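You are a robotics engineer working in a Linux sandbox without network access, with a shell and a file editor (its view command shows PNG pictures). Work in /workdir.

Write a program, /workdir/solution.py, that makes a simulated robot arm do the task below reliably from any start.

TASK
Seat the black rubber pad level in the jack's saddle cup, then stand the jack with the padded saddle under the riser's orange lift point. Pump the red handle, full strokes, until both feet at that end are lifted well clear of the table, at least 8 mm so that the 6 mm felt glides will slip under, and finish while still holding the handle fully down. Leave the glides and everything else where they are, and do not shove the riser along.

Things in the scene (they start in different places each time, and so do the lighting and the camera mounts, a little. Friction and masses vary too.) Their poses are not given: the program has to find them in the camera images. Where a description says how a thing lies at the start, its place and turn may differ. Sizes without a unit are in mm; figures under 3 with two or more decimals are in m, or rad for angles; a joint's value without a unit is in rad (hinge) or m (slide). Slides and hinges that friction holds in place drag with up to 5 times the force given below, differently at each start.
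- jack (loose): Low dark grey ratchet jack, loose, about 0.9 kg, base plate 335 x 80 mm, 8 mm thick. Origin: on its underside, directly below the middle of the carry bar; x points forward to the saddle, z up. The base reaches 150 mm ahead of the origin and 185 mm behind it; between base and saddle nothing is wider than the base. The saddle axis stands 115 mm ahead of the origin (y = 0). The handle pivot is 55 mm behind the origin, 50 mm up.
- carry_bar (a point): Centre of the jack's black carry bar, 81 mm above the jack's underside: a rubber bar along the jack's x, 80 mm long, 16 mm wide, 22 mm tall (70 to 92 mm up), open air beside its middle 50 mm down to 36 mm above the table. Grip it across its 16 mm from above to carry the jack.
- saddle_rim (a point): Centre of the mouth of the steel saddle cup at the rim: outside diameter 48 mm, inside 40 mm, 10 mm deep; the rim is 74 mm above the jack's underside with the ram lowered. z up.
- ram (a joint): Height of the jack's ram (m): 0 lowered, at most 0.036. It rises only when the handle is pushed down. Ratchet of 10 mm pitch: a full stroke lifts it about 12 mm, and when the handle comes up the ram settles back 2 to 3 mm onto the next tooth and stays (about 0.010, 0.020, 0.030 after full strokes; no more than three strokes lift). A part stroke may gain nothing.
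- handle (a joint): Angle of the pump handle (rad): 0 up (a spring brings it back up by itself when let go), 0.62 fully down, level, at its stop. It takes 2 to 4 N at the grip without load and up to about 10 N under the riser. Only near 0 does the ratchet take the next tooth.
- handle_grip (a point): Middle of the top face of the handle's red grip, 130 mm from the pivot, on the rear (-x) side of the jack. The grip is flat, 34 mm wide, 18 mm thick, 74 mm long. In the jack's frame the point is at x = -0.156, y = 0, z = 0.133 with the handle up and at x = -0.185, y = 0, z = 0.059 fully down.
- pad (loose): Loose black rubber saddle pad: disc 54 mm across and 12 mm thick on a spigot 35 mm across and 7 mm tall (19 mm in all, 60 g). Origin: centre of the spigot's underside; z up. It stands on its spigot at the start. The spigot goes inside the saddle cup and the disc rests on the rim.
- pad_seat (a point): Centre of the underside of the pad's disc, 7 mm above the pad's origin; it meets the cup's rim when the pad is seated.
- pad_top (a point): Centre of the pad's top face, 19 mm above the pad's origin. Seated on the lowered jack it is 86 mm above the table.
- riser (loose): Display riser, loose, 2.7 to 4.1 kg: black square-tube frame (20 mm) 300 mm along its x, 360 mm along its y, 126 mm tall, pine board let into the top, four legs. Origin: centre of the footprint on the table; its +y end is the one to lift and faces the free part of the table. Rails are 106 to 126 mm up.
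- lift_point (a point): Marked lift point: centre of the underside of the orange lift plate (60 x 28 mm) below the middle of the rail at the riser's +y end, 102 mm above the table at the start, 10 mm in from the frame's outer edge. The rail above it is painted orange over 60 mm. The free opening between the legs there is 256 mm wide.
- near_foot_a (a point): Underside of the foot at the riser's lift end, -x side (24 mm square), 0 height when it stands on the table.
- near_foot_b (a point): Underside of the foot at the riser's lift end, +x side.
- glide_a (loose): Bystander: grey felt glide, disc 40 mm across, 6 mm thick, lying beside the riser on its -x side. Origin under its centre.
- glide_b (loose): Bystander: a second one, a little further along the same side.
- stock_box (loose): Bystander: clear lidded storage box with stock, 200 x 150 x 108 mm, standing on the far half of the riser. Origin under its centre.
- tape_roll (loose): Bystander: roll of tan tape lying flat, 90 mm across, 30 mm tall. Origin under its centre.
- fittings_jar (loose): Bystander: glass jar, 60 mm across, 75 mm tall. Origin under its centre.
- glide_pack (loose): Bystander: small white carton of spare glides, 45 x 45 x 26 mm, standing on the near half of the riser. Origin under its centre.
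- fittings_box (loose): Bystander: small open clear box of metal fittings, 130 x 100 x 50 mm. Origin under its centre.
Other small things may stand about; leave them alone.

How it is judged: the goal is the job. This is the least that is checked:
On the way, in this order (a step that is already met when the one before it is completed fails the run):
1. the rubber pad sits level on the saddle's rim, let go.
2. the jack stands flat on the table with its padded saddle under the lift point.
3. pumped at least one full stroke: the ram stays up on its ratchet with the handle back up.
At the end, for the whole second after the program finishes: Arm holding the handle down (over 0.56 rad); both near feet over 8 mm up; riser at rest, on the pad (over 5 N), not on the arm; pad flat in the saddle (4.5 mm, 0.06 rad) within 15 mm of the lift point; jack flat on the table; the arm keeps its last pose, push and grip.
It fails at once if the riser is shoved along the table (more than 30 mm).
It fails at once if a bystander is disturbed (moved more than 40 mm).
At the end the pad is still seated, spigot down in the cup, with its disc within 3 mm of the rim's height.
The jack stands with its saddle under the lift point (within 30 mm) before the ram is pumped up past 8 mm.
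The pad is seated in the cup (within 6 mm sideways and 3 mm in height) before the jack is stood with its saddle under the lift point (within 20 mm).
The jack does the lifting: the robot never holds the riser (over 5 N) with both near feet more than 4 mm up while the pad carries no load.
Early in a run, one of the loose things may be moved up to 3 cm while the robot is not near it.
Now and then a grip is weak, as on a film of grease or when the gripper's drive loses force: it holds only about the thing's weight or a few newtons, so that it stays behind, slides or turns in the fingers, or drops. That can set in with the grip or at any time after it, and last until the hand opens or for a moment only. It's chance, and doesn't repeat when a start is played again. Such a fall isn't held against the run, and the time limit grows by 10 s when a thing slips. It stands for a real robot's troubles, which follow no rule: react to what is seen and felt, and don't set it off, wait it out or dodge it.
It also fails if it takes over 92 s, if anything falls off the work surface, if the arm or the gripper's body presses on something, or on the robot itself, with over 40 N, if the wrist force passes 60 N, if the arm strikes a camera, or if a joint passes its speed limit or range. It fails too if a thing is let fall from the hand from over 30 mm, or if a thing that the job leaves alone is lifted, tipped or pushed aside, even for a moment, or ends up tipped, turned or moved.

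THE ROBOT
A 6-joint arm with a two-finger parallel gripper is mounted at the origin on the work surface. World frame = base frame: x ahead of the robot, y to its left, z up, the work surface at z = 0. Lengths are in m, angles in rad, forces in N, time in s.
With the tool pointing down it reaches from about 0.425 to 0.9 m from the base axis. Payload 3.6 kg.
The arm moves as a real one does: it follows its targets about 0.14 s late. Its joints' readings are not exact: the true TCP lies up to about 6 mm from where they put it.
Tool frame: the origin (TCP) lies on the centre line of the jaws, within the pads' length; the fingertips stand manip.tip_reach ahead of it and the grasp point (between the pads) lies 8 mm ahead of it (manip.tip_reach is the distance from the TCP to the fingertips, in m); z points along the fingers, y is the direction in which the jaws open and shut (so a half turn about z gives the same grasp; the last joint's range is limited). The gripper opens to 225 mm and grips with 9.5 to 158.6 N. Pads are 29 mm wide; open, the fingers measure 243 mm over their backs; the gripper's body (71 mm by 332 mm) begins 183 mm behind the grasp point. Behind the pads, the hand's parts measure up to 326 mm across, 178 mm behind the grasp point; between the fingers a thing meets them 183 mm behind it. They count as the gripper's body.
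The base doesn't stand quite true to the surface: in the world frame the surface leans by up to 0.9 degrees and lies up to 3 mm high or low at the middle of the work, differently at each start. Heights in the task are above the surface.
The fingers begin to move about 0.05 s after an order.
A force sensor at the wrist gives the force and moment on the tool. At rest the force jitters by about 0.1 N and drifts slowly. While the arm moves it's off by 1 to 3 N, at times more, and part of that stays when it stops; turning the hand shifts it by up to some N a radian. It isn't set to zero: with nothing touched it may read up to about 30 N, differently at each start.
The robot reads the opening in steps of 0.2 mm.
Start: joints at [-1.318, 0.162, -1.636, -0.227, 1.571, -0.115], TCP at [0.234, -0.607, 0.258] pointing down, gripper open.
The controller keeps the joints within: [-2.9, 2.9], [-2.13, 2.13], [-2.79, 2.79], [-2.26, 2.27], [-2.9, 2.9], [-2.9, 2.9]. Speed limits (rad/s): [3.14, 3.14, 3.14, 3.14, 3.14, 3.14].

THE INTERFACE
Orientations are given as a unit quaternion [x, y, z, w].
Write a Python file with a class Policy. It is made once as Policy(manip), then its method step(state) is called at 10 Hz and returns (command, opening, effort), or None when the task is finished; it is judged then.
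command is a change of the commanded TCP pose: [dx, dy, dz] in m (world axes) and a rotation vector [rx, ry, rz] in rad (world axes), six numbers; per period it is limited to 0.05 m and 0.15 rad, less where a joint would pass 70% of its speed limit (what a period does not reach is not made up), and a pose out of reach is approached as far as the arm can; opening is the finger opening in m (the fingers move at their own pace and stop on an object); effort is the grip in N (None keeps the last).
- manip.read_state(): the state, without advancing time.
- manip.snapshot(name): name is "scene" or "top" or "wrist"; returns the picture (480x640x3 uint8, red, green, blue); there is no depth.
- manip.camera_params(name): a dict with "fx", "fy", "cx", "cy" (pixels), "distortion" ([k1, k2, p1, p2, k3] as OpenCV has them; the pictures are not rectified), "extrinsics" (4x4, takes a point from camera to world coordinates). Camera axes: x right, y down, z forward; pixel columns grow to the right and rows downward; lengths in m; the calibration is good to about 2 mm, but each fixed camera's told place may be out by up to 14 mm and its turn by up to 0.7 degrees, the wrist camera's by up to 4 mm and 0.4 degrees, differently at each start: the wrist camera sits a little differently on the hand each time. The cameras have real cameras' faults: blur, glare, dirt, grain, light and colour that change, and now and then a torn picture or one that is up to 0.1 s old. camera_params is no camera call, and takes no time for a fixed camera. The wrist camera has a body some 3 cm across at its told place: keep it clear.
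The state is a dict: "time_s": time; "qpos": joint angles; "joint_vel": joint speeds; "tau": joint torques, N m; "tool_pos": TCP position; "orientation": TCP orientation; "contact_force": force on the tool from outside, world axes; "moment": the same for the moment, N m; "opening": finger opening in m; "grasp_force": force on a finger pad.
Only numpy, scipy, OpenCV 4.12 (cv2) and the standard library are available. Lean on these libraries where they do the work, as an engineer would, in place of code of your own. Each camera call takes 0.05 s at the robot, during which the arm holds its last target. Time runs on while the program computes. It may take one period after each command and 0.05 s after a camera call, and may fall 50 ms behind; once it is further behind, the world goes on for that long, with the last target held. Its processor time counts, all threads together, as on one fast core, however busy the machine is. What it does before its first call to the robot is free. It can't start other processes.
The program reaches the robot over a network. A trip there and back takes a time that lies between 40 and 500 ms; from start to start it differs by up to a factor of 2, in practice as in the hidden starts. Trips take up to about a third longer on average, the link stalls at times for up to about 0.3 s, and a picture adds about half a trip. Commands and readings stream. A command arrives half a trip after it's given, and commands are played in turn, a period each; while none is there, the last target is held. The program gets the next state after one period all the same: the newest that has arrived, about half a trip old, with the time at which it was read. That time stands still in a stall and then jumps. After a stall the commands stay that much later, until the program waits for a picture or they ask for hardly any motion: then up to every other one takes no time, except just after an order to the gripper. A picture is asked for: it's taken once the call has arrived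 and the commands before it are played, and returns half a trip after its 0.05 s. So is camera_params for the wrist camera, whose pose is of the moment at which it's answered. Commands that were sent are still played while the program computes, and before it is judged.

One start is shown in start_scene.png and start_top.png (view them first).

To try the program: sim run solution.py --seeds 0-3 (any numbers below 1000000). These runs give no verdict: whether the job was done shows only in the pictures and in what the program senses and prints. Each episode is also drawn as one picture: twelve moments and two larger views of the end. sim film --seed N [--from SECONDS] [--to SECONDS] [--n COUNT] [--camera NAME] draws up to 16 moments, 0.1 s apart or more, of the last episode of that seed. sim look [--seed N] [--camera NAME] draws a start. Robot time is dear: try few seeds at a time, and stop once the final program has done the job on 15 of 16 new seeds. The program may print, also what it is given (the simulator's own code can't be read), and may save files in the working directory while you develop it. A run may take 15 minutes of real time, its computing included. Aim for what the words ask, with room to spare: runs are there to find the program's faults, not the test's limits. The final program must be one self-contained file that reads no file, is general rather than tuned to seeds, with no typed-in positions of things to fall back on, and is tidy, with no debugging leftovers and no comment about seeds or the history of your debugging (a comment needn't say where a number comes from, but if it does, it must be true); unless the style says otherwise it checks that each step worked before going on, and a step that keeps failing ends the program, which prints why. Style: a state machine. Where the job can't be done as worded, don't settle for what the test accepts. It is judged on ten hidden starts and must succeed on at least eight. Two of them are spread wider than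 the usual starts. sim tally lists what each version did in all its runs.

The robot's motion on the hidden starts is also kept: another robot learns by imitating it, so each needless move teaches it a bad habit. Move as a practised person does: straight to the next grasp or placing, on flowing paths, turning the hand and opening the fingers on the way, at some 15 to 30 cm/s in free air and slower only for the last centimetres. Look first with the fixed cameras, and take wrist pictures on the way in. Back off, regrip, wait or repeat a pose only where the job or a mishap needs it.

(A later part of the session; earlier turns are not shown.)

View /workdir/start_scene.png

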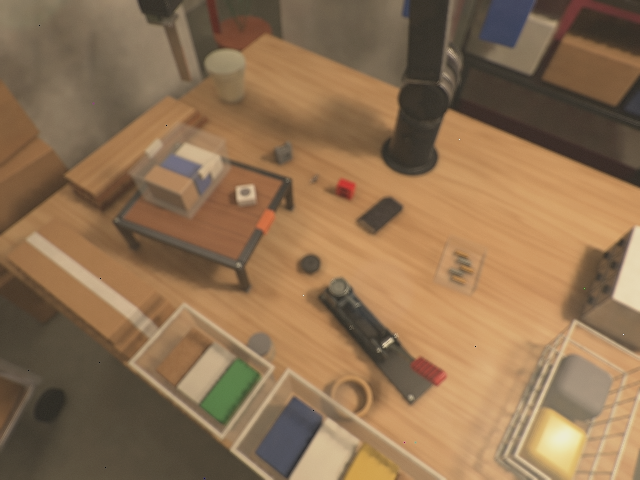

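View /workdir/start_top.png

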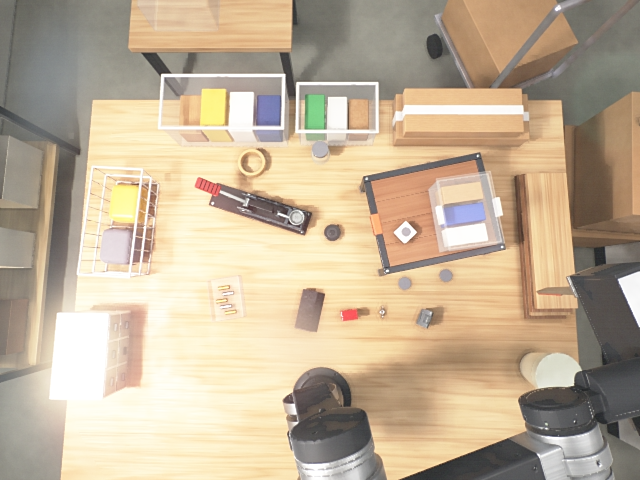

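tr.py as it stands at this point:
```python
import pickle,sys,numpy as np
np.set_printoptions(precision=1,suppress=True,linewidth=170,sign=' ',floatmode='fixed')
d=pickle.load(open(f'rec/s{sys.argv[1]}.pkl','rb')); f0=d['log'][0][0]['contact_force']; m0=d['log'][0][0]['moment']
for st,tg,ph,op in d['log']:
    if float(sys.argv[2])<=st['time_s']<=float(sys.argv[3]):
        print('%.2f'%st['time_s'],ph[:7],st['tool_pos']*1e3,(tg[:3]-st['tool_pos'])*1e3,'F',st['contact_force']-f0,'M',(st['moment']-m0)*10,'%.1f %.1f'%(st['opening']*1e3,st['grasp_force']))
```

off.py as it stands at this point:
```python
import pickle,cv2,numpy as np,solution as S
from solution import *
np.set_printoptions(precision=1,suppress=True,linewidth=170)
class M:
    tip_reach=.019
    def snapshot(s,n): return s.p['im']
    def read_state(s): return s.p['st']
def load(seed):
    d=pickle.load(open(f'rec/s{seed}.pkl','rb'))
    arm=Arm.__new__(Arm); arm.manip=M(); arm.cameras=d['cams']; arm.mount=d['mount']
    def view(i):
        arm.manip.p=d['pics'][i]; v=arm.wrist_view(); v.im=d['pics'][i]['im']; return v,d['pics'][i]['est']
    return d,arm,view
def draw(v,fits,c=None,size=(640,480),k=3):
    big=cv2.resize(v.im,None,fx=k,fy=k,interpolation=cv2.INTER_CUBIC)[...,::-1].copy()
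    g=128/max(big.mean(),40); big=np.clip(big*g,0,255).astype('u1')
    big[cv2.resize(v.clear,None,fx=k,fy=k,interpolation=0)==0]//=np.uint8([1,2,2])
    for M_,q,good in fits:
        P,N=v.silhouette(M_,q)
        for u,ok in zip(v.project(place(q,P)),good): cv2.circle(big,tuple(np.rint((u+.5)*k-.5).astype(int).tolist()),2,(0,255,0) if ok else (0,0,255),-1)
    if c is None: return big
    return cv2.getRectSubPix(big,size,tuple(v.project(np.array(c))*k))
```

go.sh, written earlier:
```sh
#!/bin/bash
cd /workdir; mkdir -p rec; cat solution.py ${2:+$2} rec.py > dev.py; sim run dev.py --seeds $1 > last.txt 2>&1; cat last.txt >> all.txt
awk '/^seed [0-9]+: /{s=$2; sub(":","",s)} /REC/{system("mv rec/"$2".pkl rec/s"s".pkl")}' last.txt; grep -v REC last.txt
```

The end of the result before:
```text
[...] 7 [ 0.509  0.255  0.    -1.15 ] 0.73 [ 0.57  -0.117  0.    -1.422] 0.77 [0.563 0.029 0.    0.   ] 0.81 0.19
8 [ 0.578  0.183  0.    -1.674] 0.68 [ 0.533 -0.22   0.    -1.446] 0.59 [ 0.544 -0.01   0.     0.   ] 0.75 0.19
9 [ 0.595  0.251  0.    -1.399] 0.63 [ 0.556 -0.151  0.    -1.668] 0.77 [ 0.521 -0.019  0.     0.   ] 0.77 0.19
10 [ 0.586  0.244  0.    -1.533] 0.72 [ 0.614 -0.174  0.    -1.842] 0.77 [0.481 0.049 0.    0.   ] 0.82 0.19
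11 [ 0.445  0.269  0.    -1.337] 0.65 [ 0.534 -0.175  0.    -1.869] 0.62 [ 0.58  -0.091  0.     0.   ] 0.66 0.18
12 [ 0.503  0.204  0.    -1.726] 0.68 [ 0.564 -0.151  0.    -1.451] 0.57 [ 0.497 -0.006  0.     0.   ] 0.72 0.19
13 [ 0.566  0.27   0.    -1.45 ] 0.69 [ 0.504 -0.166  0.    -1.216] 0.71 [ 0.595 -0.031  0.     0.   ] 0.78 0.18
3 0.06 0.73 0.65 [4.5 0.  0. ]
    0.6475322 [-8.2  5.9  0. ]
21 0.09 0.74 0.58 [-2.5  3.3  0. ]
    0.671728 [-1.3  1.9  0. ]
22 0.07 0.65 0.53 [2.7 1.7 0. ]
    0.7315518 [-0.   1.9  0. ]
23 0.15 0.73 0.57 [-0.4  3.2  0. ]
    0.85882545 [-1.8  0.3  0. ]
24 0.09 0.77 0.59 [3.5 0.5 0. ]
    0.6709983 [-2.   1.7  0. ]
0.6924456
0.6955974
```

```bash
cd /workdir; ./go.sh 25-28
```

```text
seed 25: ran (33.41 s, 0.31 s of it while the program computed)
  peaks (forces smoothed over 0.04 s; joint_speed as a share of its limit): {'wrist_N': 23.6, 'joint_speed': 0.26}
  printed:
      0.0 s  survey
      0.2 s  look_at_riser
      3.7 s  aim_at_pad
      5.0 s  take_pad
      6.7 s  carry_pad
      8.9 s  too little of the cup shows
      8.9 s  carry_pad
      9.8 s  seat_pad
     13.1 s  the pad was lost over the saddle
     13.1 s  check_pad
    check 0.18381101 0.73711044 [0.1155 0.0025 0.067 ] 37
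     14.5 s  take_jack
     16.4 s  carry_jack
     19.3 s  set_jack
     20.6 s  check_jack
    P5 0.84934294 40 [ 0.0005  0.0012 -0.    ] [0.0016 0.0054 0.0003]
     22.7 s  pump
    stop -0.0029899858031692816 1.0268439063096935
    stop 0.00023924394570311314 1.222753501390076
    stop 0.00019484948933196078 3.155850533756883
     32.0 s  done: the riser is up and the handle is held down
seed 26: ran (40.21 s, 0.41 s of it while the program computed)
  peaks (forces smoothed over 0.04 s; joint_speed as a share of its limit): {'wrist_N': 27.0, 'joint_speed': 0.23}
  printed:
      0.0 s  survey
      0.2 s  look_at_riser
      4.2 s  aim_at_pad
      5.5 s  take_pad
      7.3 s  carry_pad
      9.3 s  seat_pad
    early -0.0010834634762452444 [ 0.0013 -0.0001 -0.0012  0.    ]
     12.0 s  check_pad
    check 0.036413696 0.41799402 [ 0.1161 -0.0086  0.067 ] 36
     14.3 s  the pad is not down in the cup
     14.3 s  take_pad
     15.9 s  carry_pad
     17.1 s  seat_pad
    early 0.001873854066933231 [ 0.0018 -0.      0.0016 -0.    ]
     19.7 s  check_pad
    check 0.034118135 0.4232649 [0.1151 0.0025 0.067 ] 36
     21.2 s  take_jack
     23.2 s  carry_jack
     25.8 s  set_jack
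     27.2 s  check_jack
    P5 0.78965163 40 [0.0009 0.0008 0.    ] [ 0.0019  0.0036 -0.0001]
     29.5 s  pump
    stop -0.0010514708451483112 1.2330548944458997
    stop -0.0003490816023816734 1.2232989622492585
    stop -0.0003887917301848842 3.158377700890469
     38.8 s  done: the riser is up and the handle is held down
seed 27: ran (31.62 s, 0.3 s of it while the program computed)
  peaks (forces smoothed over 0.04 s; joint_speed as a share of its limit): {'wrist_N': 23.99, 'joint_speed': 0.22}
  printed:
      0.0 s  survey
      0.2 s  look_at_riser
      3.8 s  aim_at_pad
      5.2 s  take_pad
      6.9 s  carry_pad
      8.9 s  seat_pad
    early 0.0005919770384700263 [ 0.002   0.0001  0.0004 -0.    ]
     11.4 s  check_pad
    check 0.10160815 0.67459583 [0.1152 0.0031 0.067 ] 31
     12.8 s  take_jack
     14.6 s  carry_jack
     17.4 s  set_jack
     19.1 s  check_jack
    P5 0.86330104 36 [-0.0002  0.0012  0.    ] [0.0013 0.0044 0.0001]
     21.4 s  pump
    stop 0.001456719241322138 1.1809104831201012
    stop 0.0005099476999394503 1.262321175383363
    stop 0.000468924787918254 3.7450401327799065
     30.3 s  done: the riser is up and the handle is held down
seed 28: ran (30.32 s, 0.38 s of it while the program computed)
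  peaks (forces smoothed over 0.04 s; joint_speed as a share of its limit): {'wrist_N': 26.48, 'joint_speed': 0.28}
  printed:
      0.0 s  survey
      0.2 s  look_at_riser
      3.9 s  aim_at_pad
      5.0 s  take_pad
      6.9 s  carry_pad
      8.7 s  seat_pad
    early 0.00022963526783421895 [ 0.0016 -0.0002  0.0001  0.    ]
     11.3 s  check_pad
    check 0.06167524 0.49981537 [0.1159 0.0029 0.067 ] 27
     12.6 s  take_jack
     14.4 s  carry_jack
     16.3 s  set_jack
     17.8 s  check_jack
    P5 0.6728008 33 [-0.0042  0.0013  0.    ] [-0.0037  0.0045 -0.0003]
     20.0 s  pump
    stop -0.0013594452778580707 0.9600187166612401
    stop -1.7321490094285297e-05 1.1690071337419283
    stop -0.0003009001210629719 3.5890739413784445
     29.0 s  done: the riser is up and the handle is held down
seed 25 drawn, picture: /workdir/pics/film_27_25.png
seed 26 drawn, picture: /workdir/pics/film_27_26.png
seed 27 drawn, picture: /workdir/pics/film_27_27.png
seed 28 drawn, picture: /workdir/pics/film_27_28.png
4 run
```

```bash
cd /workdir; python3 tr.py 25 10.5 13; echo; python3 tr.py 27 9.8 11.6; cat > t8.py <<'E'
from off import *
import sys
rows=[]
for seed in sys.argv[1:]:
    d,arm,view=load(seed); row=[]; P=d['pics']
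    for i,p in enumerate(P):
        if p['phase'] not in('take_pad','carry_pad','check_pad'): continue
        v,e=view(i); n=P[i+1]['est'] if i+1<len(P) else e
        if p['phase']=='take_pad':
            q=shifted(arm.pose,*n['held']); row.append(draw(v,[(PAD_FAR_SIDE,q,[1]*99)],q[:3],(320,320))); print(seed,'held',n['held']*1e3)
        elif p['phase']=='carry_pad':
            if 'cup' in n: row.append(draw(v,[(RIM,n['cup'],[1]*99),(JACK,n['jack'],[1]*199)],n['cup'][:3],(320,320))); print(seed,'cup',local(n['jack'],n['cup'][:3])*1e3, local(arm.pose,n['cup'][:3])*1e3)
        else:
            q=shifted(n['jack'],x=SADDLE_X,z=SEATED_Z); row.append(draw(v,[(PAD[::2],q,[1]*99),(JACK,n['jack'],[1]*199)],q[:3],(320,320)))
    row=row[:6]
    rows.append(np.hstack(row+[0*row[0]]*(6-len(row))))
cv2.imwrite('z.png',np.vstack(rows))
E
python3 t8.py 25 26 27 28
```

View /workdir/z.png

View /workdir/pics/film_27_27.png

```text
10.55 seat_pa [ 573.2  184.7  125.1] [  1.5  -6.9 -17.6] F [-0.2 -0.4 -0.3] M [-0.4  0.1 -0.1] 53.7 7.5
10.65 seat_pa [ 574.1  180.9  119.2] [  0.6  -3.0 -14.2] F [-0.5 -0.6 -0.0] M [-0.9  0.1  0.1] 53.7 7.5
10.75 seat_pa [ 574.6  178.7  113.4] [ 0.2 -0.8 -9.1] F [ 0.0 -0.5 -0.1] M [-0.7  0.1 -0.1] 53.7 7.5
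10.85 seat_pa [ 574.7  177.8  108.7] [ 0.1  0.1 -5.6] F [-0.2 -0.1  0.3] M [-0.5  0.2  0.0] 53.7 7.5
10.95 seat_pa [ 574.7  177.6  106.0] [ 0.1  0.2 -4.1] F [-0.1  0.1 -0.5] M [-0.2  0.2  0.0] 53.7 7.5
11.05 seat_pa [ 574.8  177.6  104.8] [-0.1  0.2 -4.1] F [-0.5  0.0  0.0] M [-0.1  0.2 -0.0] 53.7 7.5
11.15 seat_pa [ 574.9  177.6  103.7] [-0.1  0.2 -4.3] F [-0.4  0.3  0.3] M [-0.2  0.1  0.0] 53.7 7.5
11.25 seat_pa [ 574.9  177.6  102.6] [-0.1  0.2 -4.3] F [-0.1  0.2  0.2] M [-0.2  0.2 -0.1] 53.7 7.5
11.35 seat_pa [ 574.8  177.6  101.3] [-0.1  0.2 -4.3] F [-0.4  0.4 -0.0] M [-0.2  0.2 -0.0] 53.7 7.5
11.45 seat_pa [ 574.8  177.6  100.1] [-0.1  0.2 -4.3] F [-0.5  0.0  0.5] M [-0.1  0.2 -0.1] 53.7 7.5
11.55 seat_pa [ 574.8  177.6   98.9] [-0.1  0.2 -4.3] F [-0.2  0.1  0.2] M [-0.2  0.2  0.2] 53.7 7.5
11.65 seat_pa [ 574.8  177.6   97.7] [-0.1  0.2 -4.2] F [ 0.0  0.3  0.3] M [-0.2  0.4 -0.1] 53.7 7.5
11.75 seat_pa [ 574.8  177.6   96.5] [-0.1  0.2 -4.2] F [ 0.1  0.0  0.4] M [-0.2  0.5 -0.1] 53.7 7.5
11.85 seat_pa [ 574.8  177.6   95.3] [-0.1  0.2 -4.2] F [-0.3  0.3  0.1] M [-0.2  0.2 -0.1] 53.7 7.5
11.95 seat_pa [ 574.8  177.6   94.1] [-0.1  0.2 -4.2] F [ 0.0  0.2 -0.0] M [-0.1  0.1  0.2] 53.7 7.5
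12.05 seat_pa [ 574.8  177.6   92.9] [-0.1  0.2 -4.2] F [-0.4  0.1 -0.3] M [-0.1  0.3 -0.1] 53.7 7.5
12.15 seat_pa [ 574.8  177.6   91.7] [-0.1  0.2 -4.3] F [-0.3  0.0  0.4] M [-0.2  0.2 -0.2] 53.7 7.5
12.25 seat_pa [ 575.0  177.6   90.6] [-0.2  0.2 -4.4] F [-0.6  0.2  1.5] M [-0.3  1.3 -0.0] 53.7 7.5
12.35 seat_pa [ 574.9  177.6   89.4] [-0.2  0.2 -4.4] F [-0.4 -0.3  1.0] M [-0.1  0.4  0.1] 53.7 7.5
12.45 seat_pa [ 574.9  177.6   88.2] [-0.2  0.2 -4.4] F [-0.0  0.1  1.4] M [ 0.0 -0.1 -0.2] 53.7 7.5
12.55 seat_pa [ 574.9  177.6   87.0] [-0.2  0.2 -4.3] F [ 0.1  0.1  1.7] M [-0.0 -0.3 -0.0] 53.7 7.5
12.65 seat_pa [ 574.9  177.6   85.7] [-0.1  0.2 -3.1] F [-0.0  0.3  1.1] M [-0.1 -0.5 -0.0] 53.7 7.5
12.75 seat_pa [ 574.8  177.6   84.5] [-0.1  0.2 -1.9] F [ 0.2  0.2  1.4] M [-0.2 -0.3 -0.1] 53.7 7.5
12.85 seat_pa [ 574.7  177.6   83.4] [ 0.1  0.3 -0.7] F [ 0.3 -0.2 -0.2] M [-0.1 -0.6 -0.2] 59.2 0.0
12.95 seat_pa [ 574.7  177.6   83.1] [ 0.1  0.3 -0.4] F [ 0.1  0.2 -0.1] M [ 0.0 -0.6  0.1] 71.7 0.0

9.82 seat_pa [ 520.7  166.8  108.4] [ 0.2 -0.1 -5.8] F [-0.5 -0.3 -1.2] M [-0.3  0.4  0.0] 53.7 12.0
9.92 seat_pa [ 520.7  166.4  104.9] [ 0.2  0.2 -3.5] F [-0.1 -0.4 -1.0] M [-0.1  0.4 -0.3] 53.7 12.0
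10.02 seat_pa [ 520.8  166.4  103.5] [ 0.1  0.3 -3.3] F [-0.2  0.2 -0.9] M [ 0.1  0.6 -0.3] 53.7 12.0
10.12 seat_pa [ 521.0  166.4  102.9] [-0.1  0.2 -3.9] F [-0.2 -0.0 -0.4] M [ 0.1  0.4 -0.2] 53.7 12.0
10.22 seat_pa [ 521.1  166.4  101.9] [-0.1  0.2 -4.1] F [-0.1 -0.0 -0.5] M [ 0.0  0.5 -0.2] 53.7 12.0
10.32 seat_pa [ 521.0  166.4  100.7] [-0.1  0.2 -4.1] F [-0.1 -0.2 -0.6] M [ 0.0  0.6 -0.1] 53.7 12.0
10.42 seat_pa [ 521.0  166.4   99.4] [-0.1  0.2 -4.1] F [-0.5  0.1 -0.6] M [ 0.1  0.6 -0.2] 53.7 12.0
10.52 seat_pa [ 521.0  166.4   98.2] [-0.1  0.2 -4.0] F [-0.5 -0.1 -0.7] M [-0.0  0.6 -0.1] 53.7 12.0
10.62 seat_pa [ 521.0  166.4   97.0] [-0.1  0.2 -4.0] F [-0.4 -0.2 -0.7] M [-0.1  0.6 -0.3] 53.7 12.0
10.72 seat_pa [ 521.0  166.4   95.8] [-0.1  0.2 -4.0] F [-0.3  0.0 -0.3] M [ 0.2  0.5 -0.2] 53.7 12.0
10.82 seat_pa [ 521.0  166.4   94.6] [-0.1  0.2 -4.0] F [-0.2  0.2 -0.5] M [ 0.2  0.4 -0.3] 53.7 12.0
10.92 seat_pa [ 521.0  166.4   93.4] [-0.1  0.2 -4.0] F [-0.2 -0.0 -0.2] M [ 0.0  0.5 -0.2] 53.7 12.0
11.02 seat_pa [ 522.0  166.6   93.2] [-1.0  0.1  0.0] F [-3.6 -0.5 14.3] M [-2.9 14.8 -0.2] 53.7 12.0
11.12 seat_pa [ 522.9  166.8   92.9] [-2.0 -0.1  0.2] F [-6.5 -0.9 24.5] M [-4.9 25.0 -0.2] 53.7 12.0
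11.22 seat_pa [ 523.1  166.8   92.9] [-2.2 -0.1  0.3] F [-6.7 -0.9 21.0] M [-5.1 23.5 -0.3] 53.7 12.0
11.32 seat_pa [ 522.3  166.7   92.3] [-1.4  0.0  0.9] F [ 0.6  0.6  1.5] M [ 0.7 -1.1  0.0] 61.0 0.0
11.42 check_p [ 520.6  166.4   91.1] [ 0.3  0.3  5.0] F [-0.5  0.2  0.0] M [-0.1  0.8 -0.2] 68.7 0.0
11.52 check_p [ 519.7  166.2   90.6] [  1.2   0.6  14.5] F [-0.5  0.1  0.2] M [ 0.0  0.1 -0.1] 69.9 0.0
Traceback (most recent call last):
  File "/workdir/t8.py", line 10, in <module>
    q=shifted(arm.pose,*n['held']); row.append(draw(v,[(PAD_FAR_SIDE,q,[1]*99)],q[:3],(320,320))); print(seed,'held',n['held']*1e3)
                                               ~~~~^^^^^^^^^^^^^^^^^^^^^^^^^^^^^^^^^^^^^^^^^^^^^
  File "/workdir/off.py", line 19, in draw
    P,N=v.silhouette(M_,q)
        ^^^^^^^^^^^^
AttributeError: 'View' object has no attribute 'silhouette'
```

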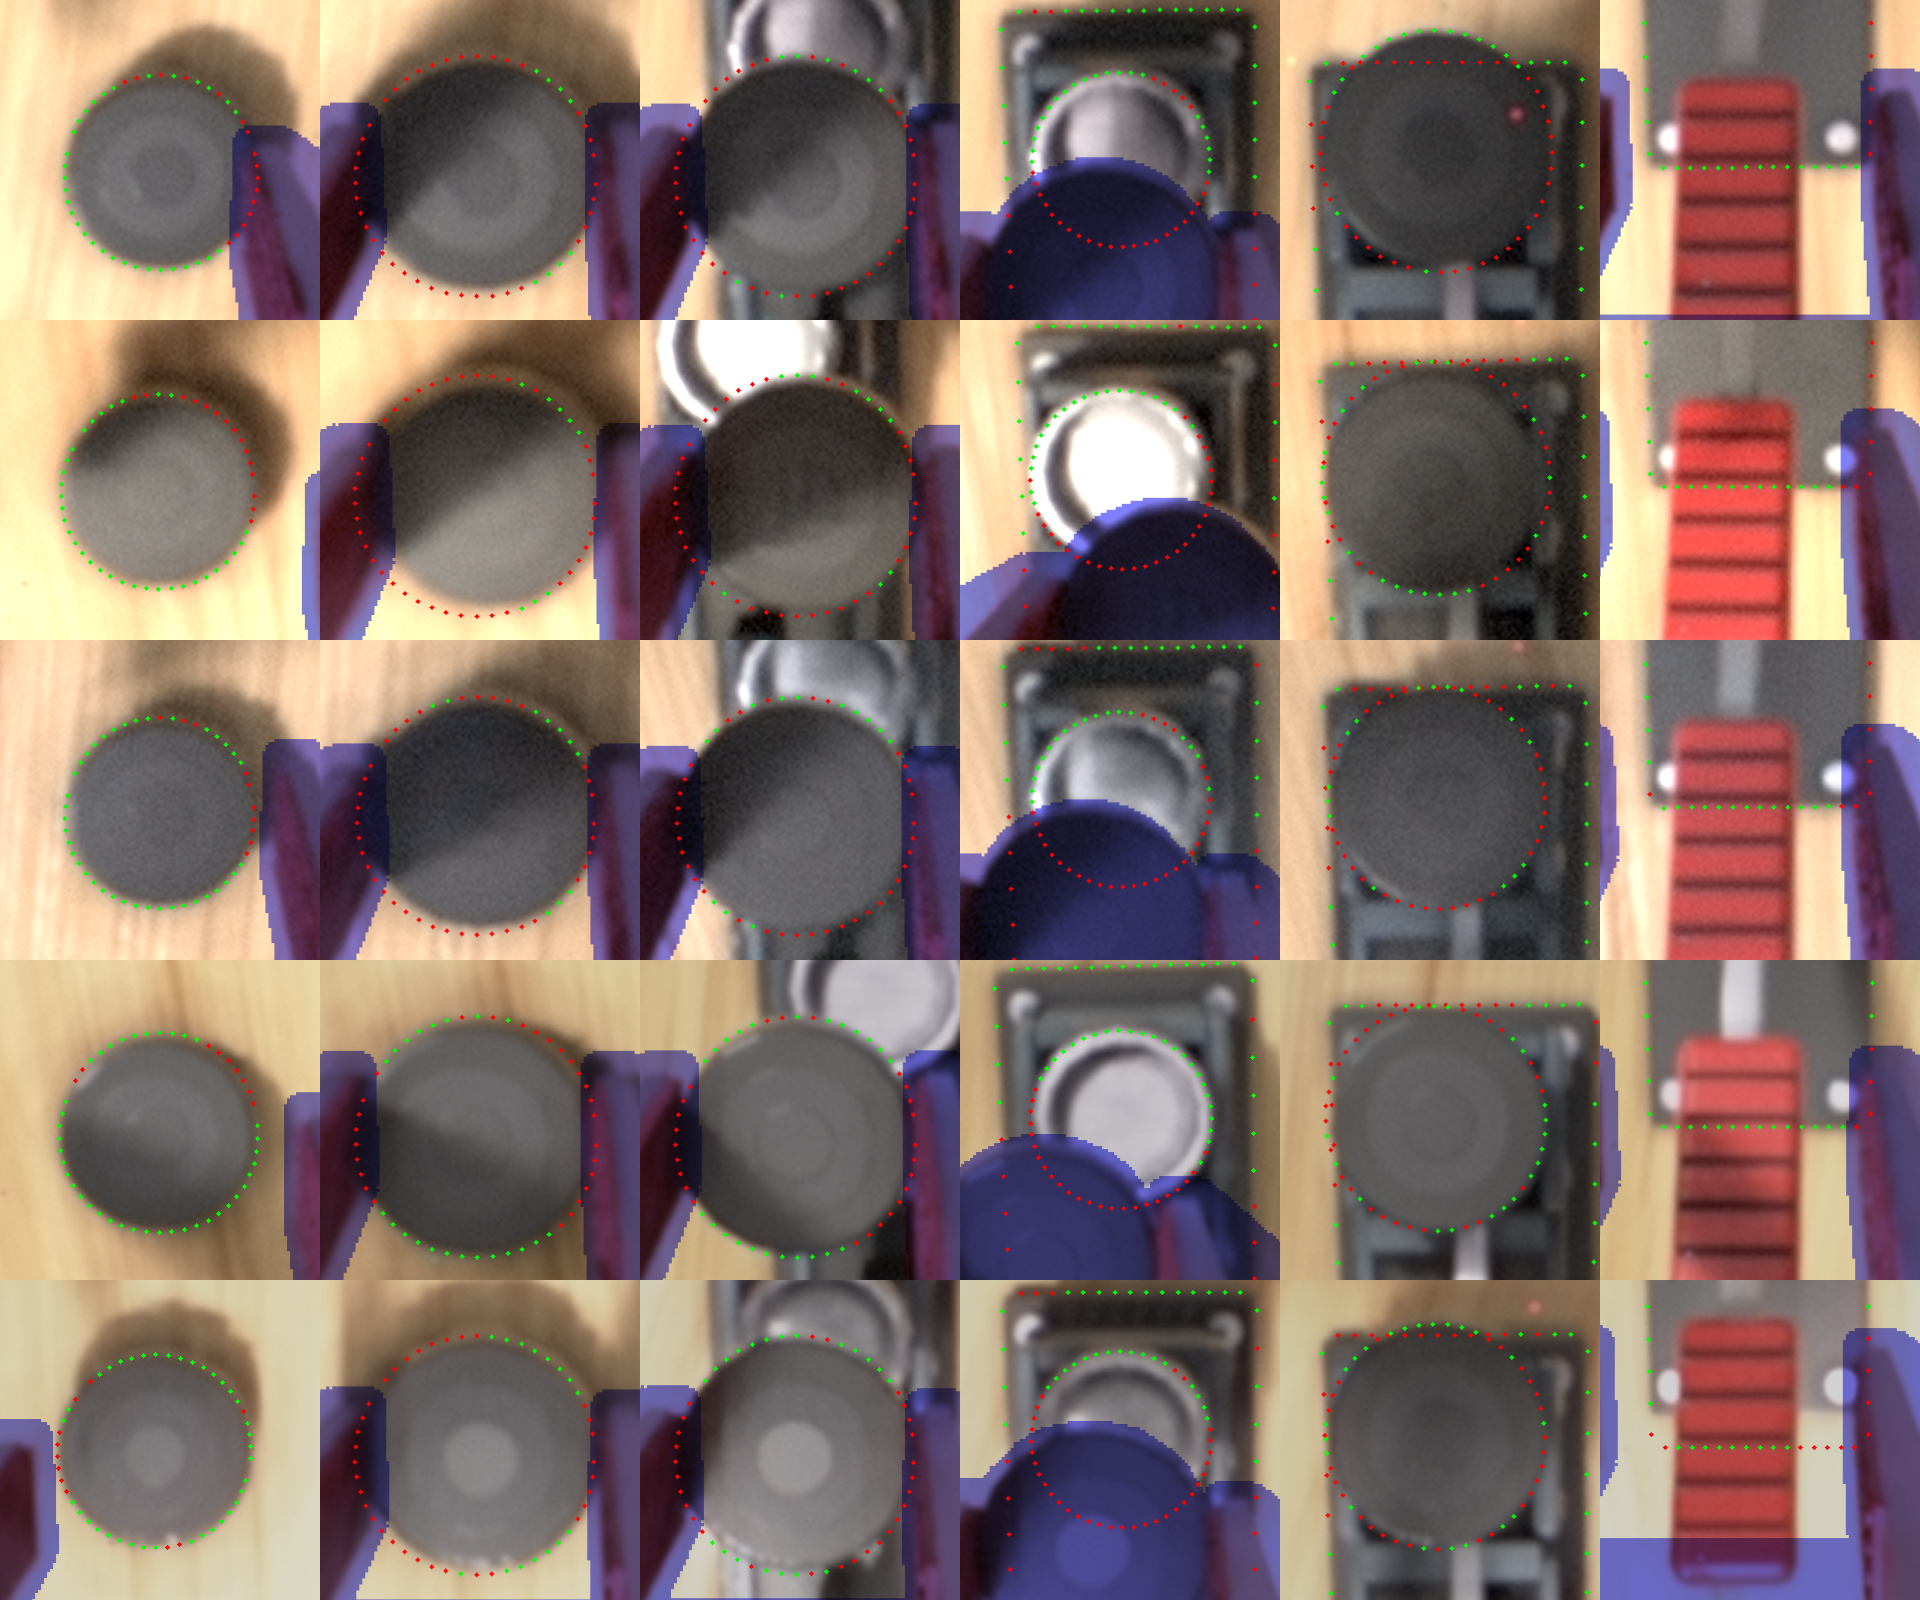

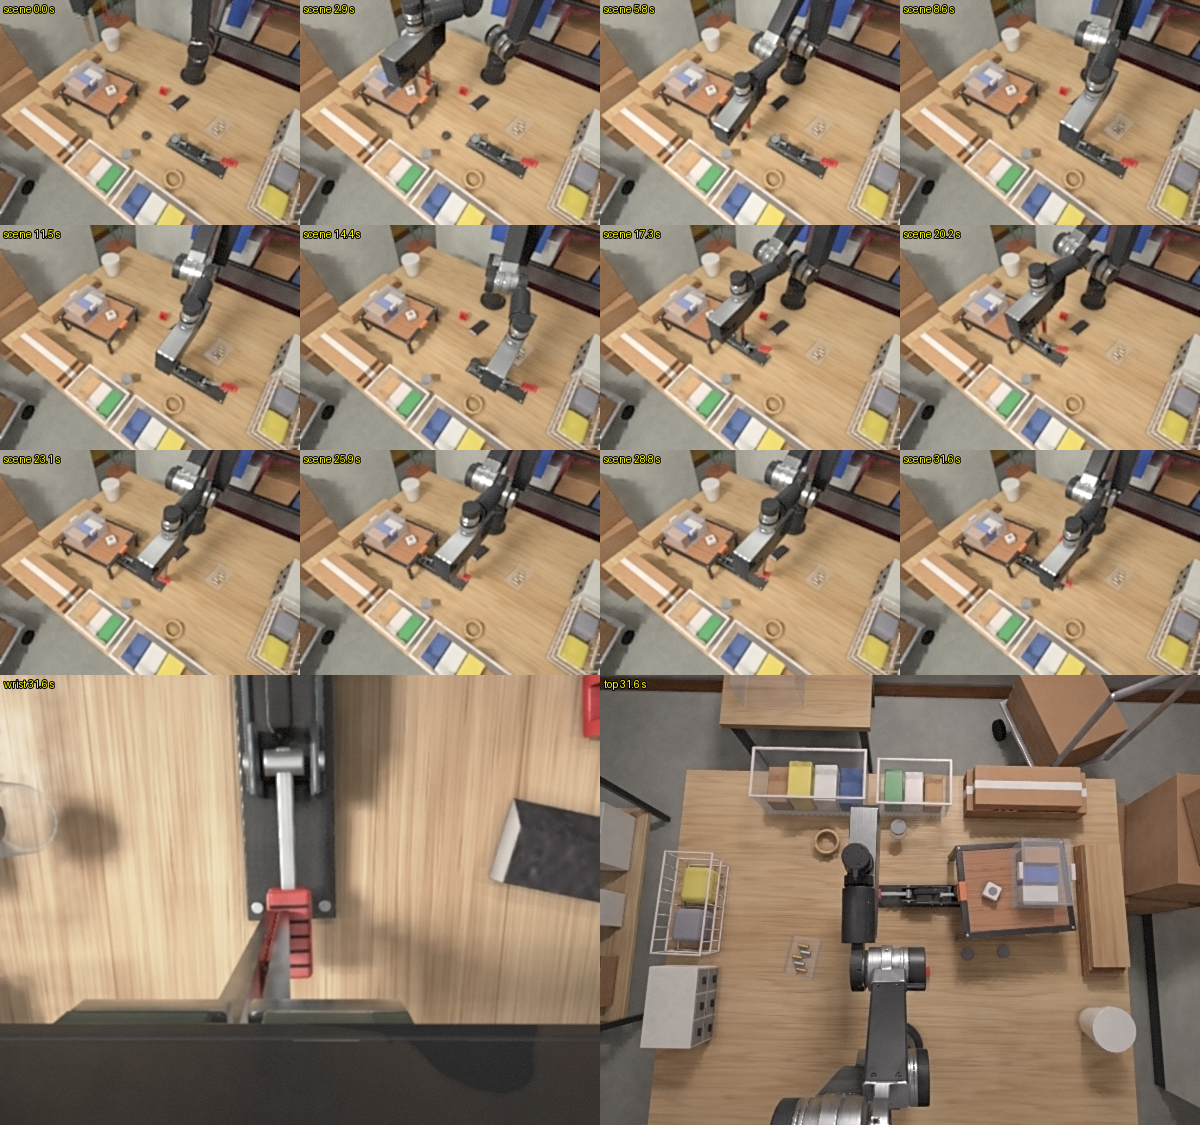

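```bash
cd /workdir; sed -i 's/P,N=v.silhouette(M_,q)/P=M_[:,:3]/' off.py; python3 t8.py 25 26 27 28
```

View /workdir/z.png

```text
25 held [ -0.1   0.1 -27.6]
25 cup [114.1   2.3  74. ] [ -1.7  -9.7 -66. ]
25 cup [114.    1.6  74. ] [ 24.1   2.1 -65.7]
26 held [  0.1   0.1 -27.6]
26 cup [114.3  -0.2  74. ] [ 19.1  -4.6 -66.1]
26 held [ -2.1  -0.2 -27.7]
26 cup [114.3   0.1  74. ] [ 24.6 -10.7 -65.9]
27 held [ -0.1   0.6 -27.6]
27 cup [114.6   0.2  74. ] [ 18.5  -0.2 -66.1]
28 held [ -1.    1.  -27.6]
28 cup [113.4   0.6  74. ] [ 22.7   1.3 -66. ]
```

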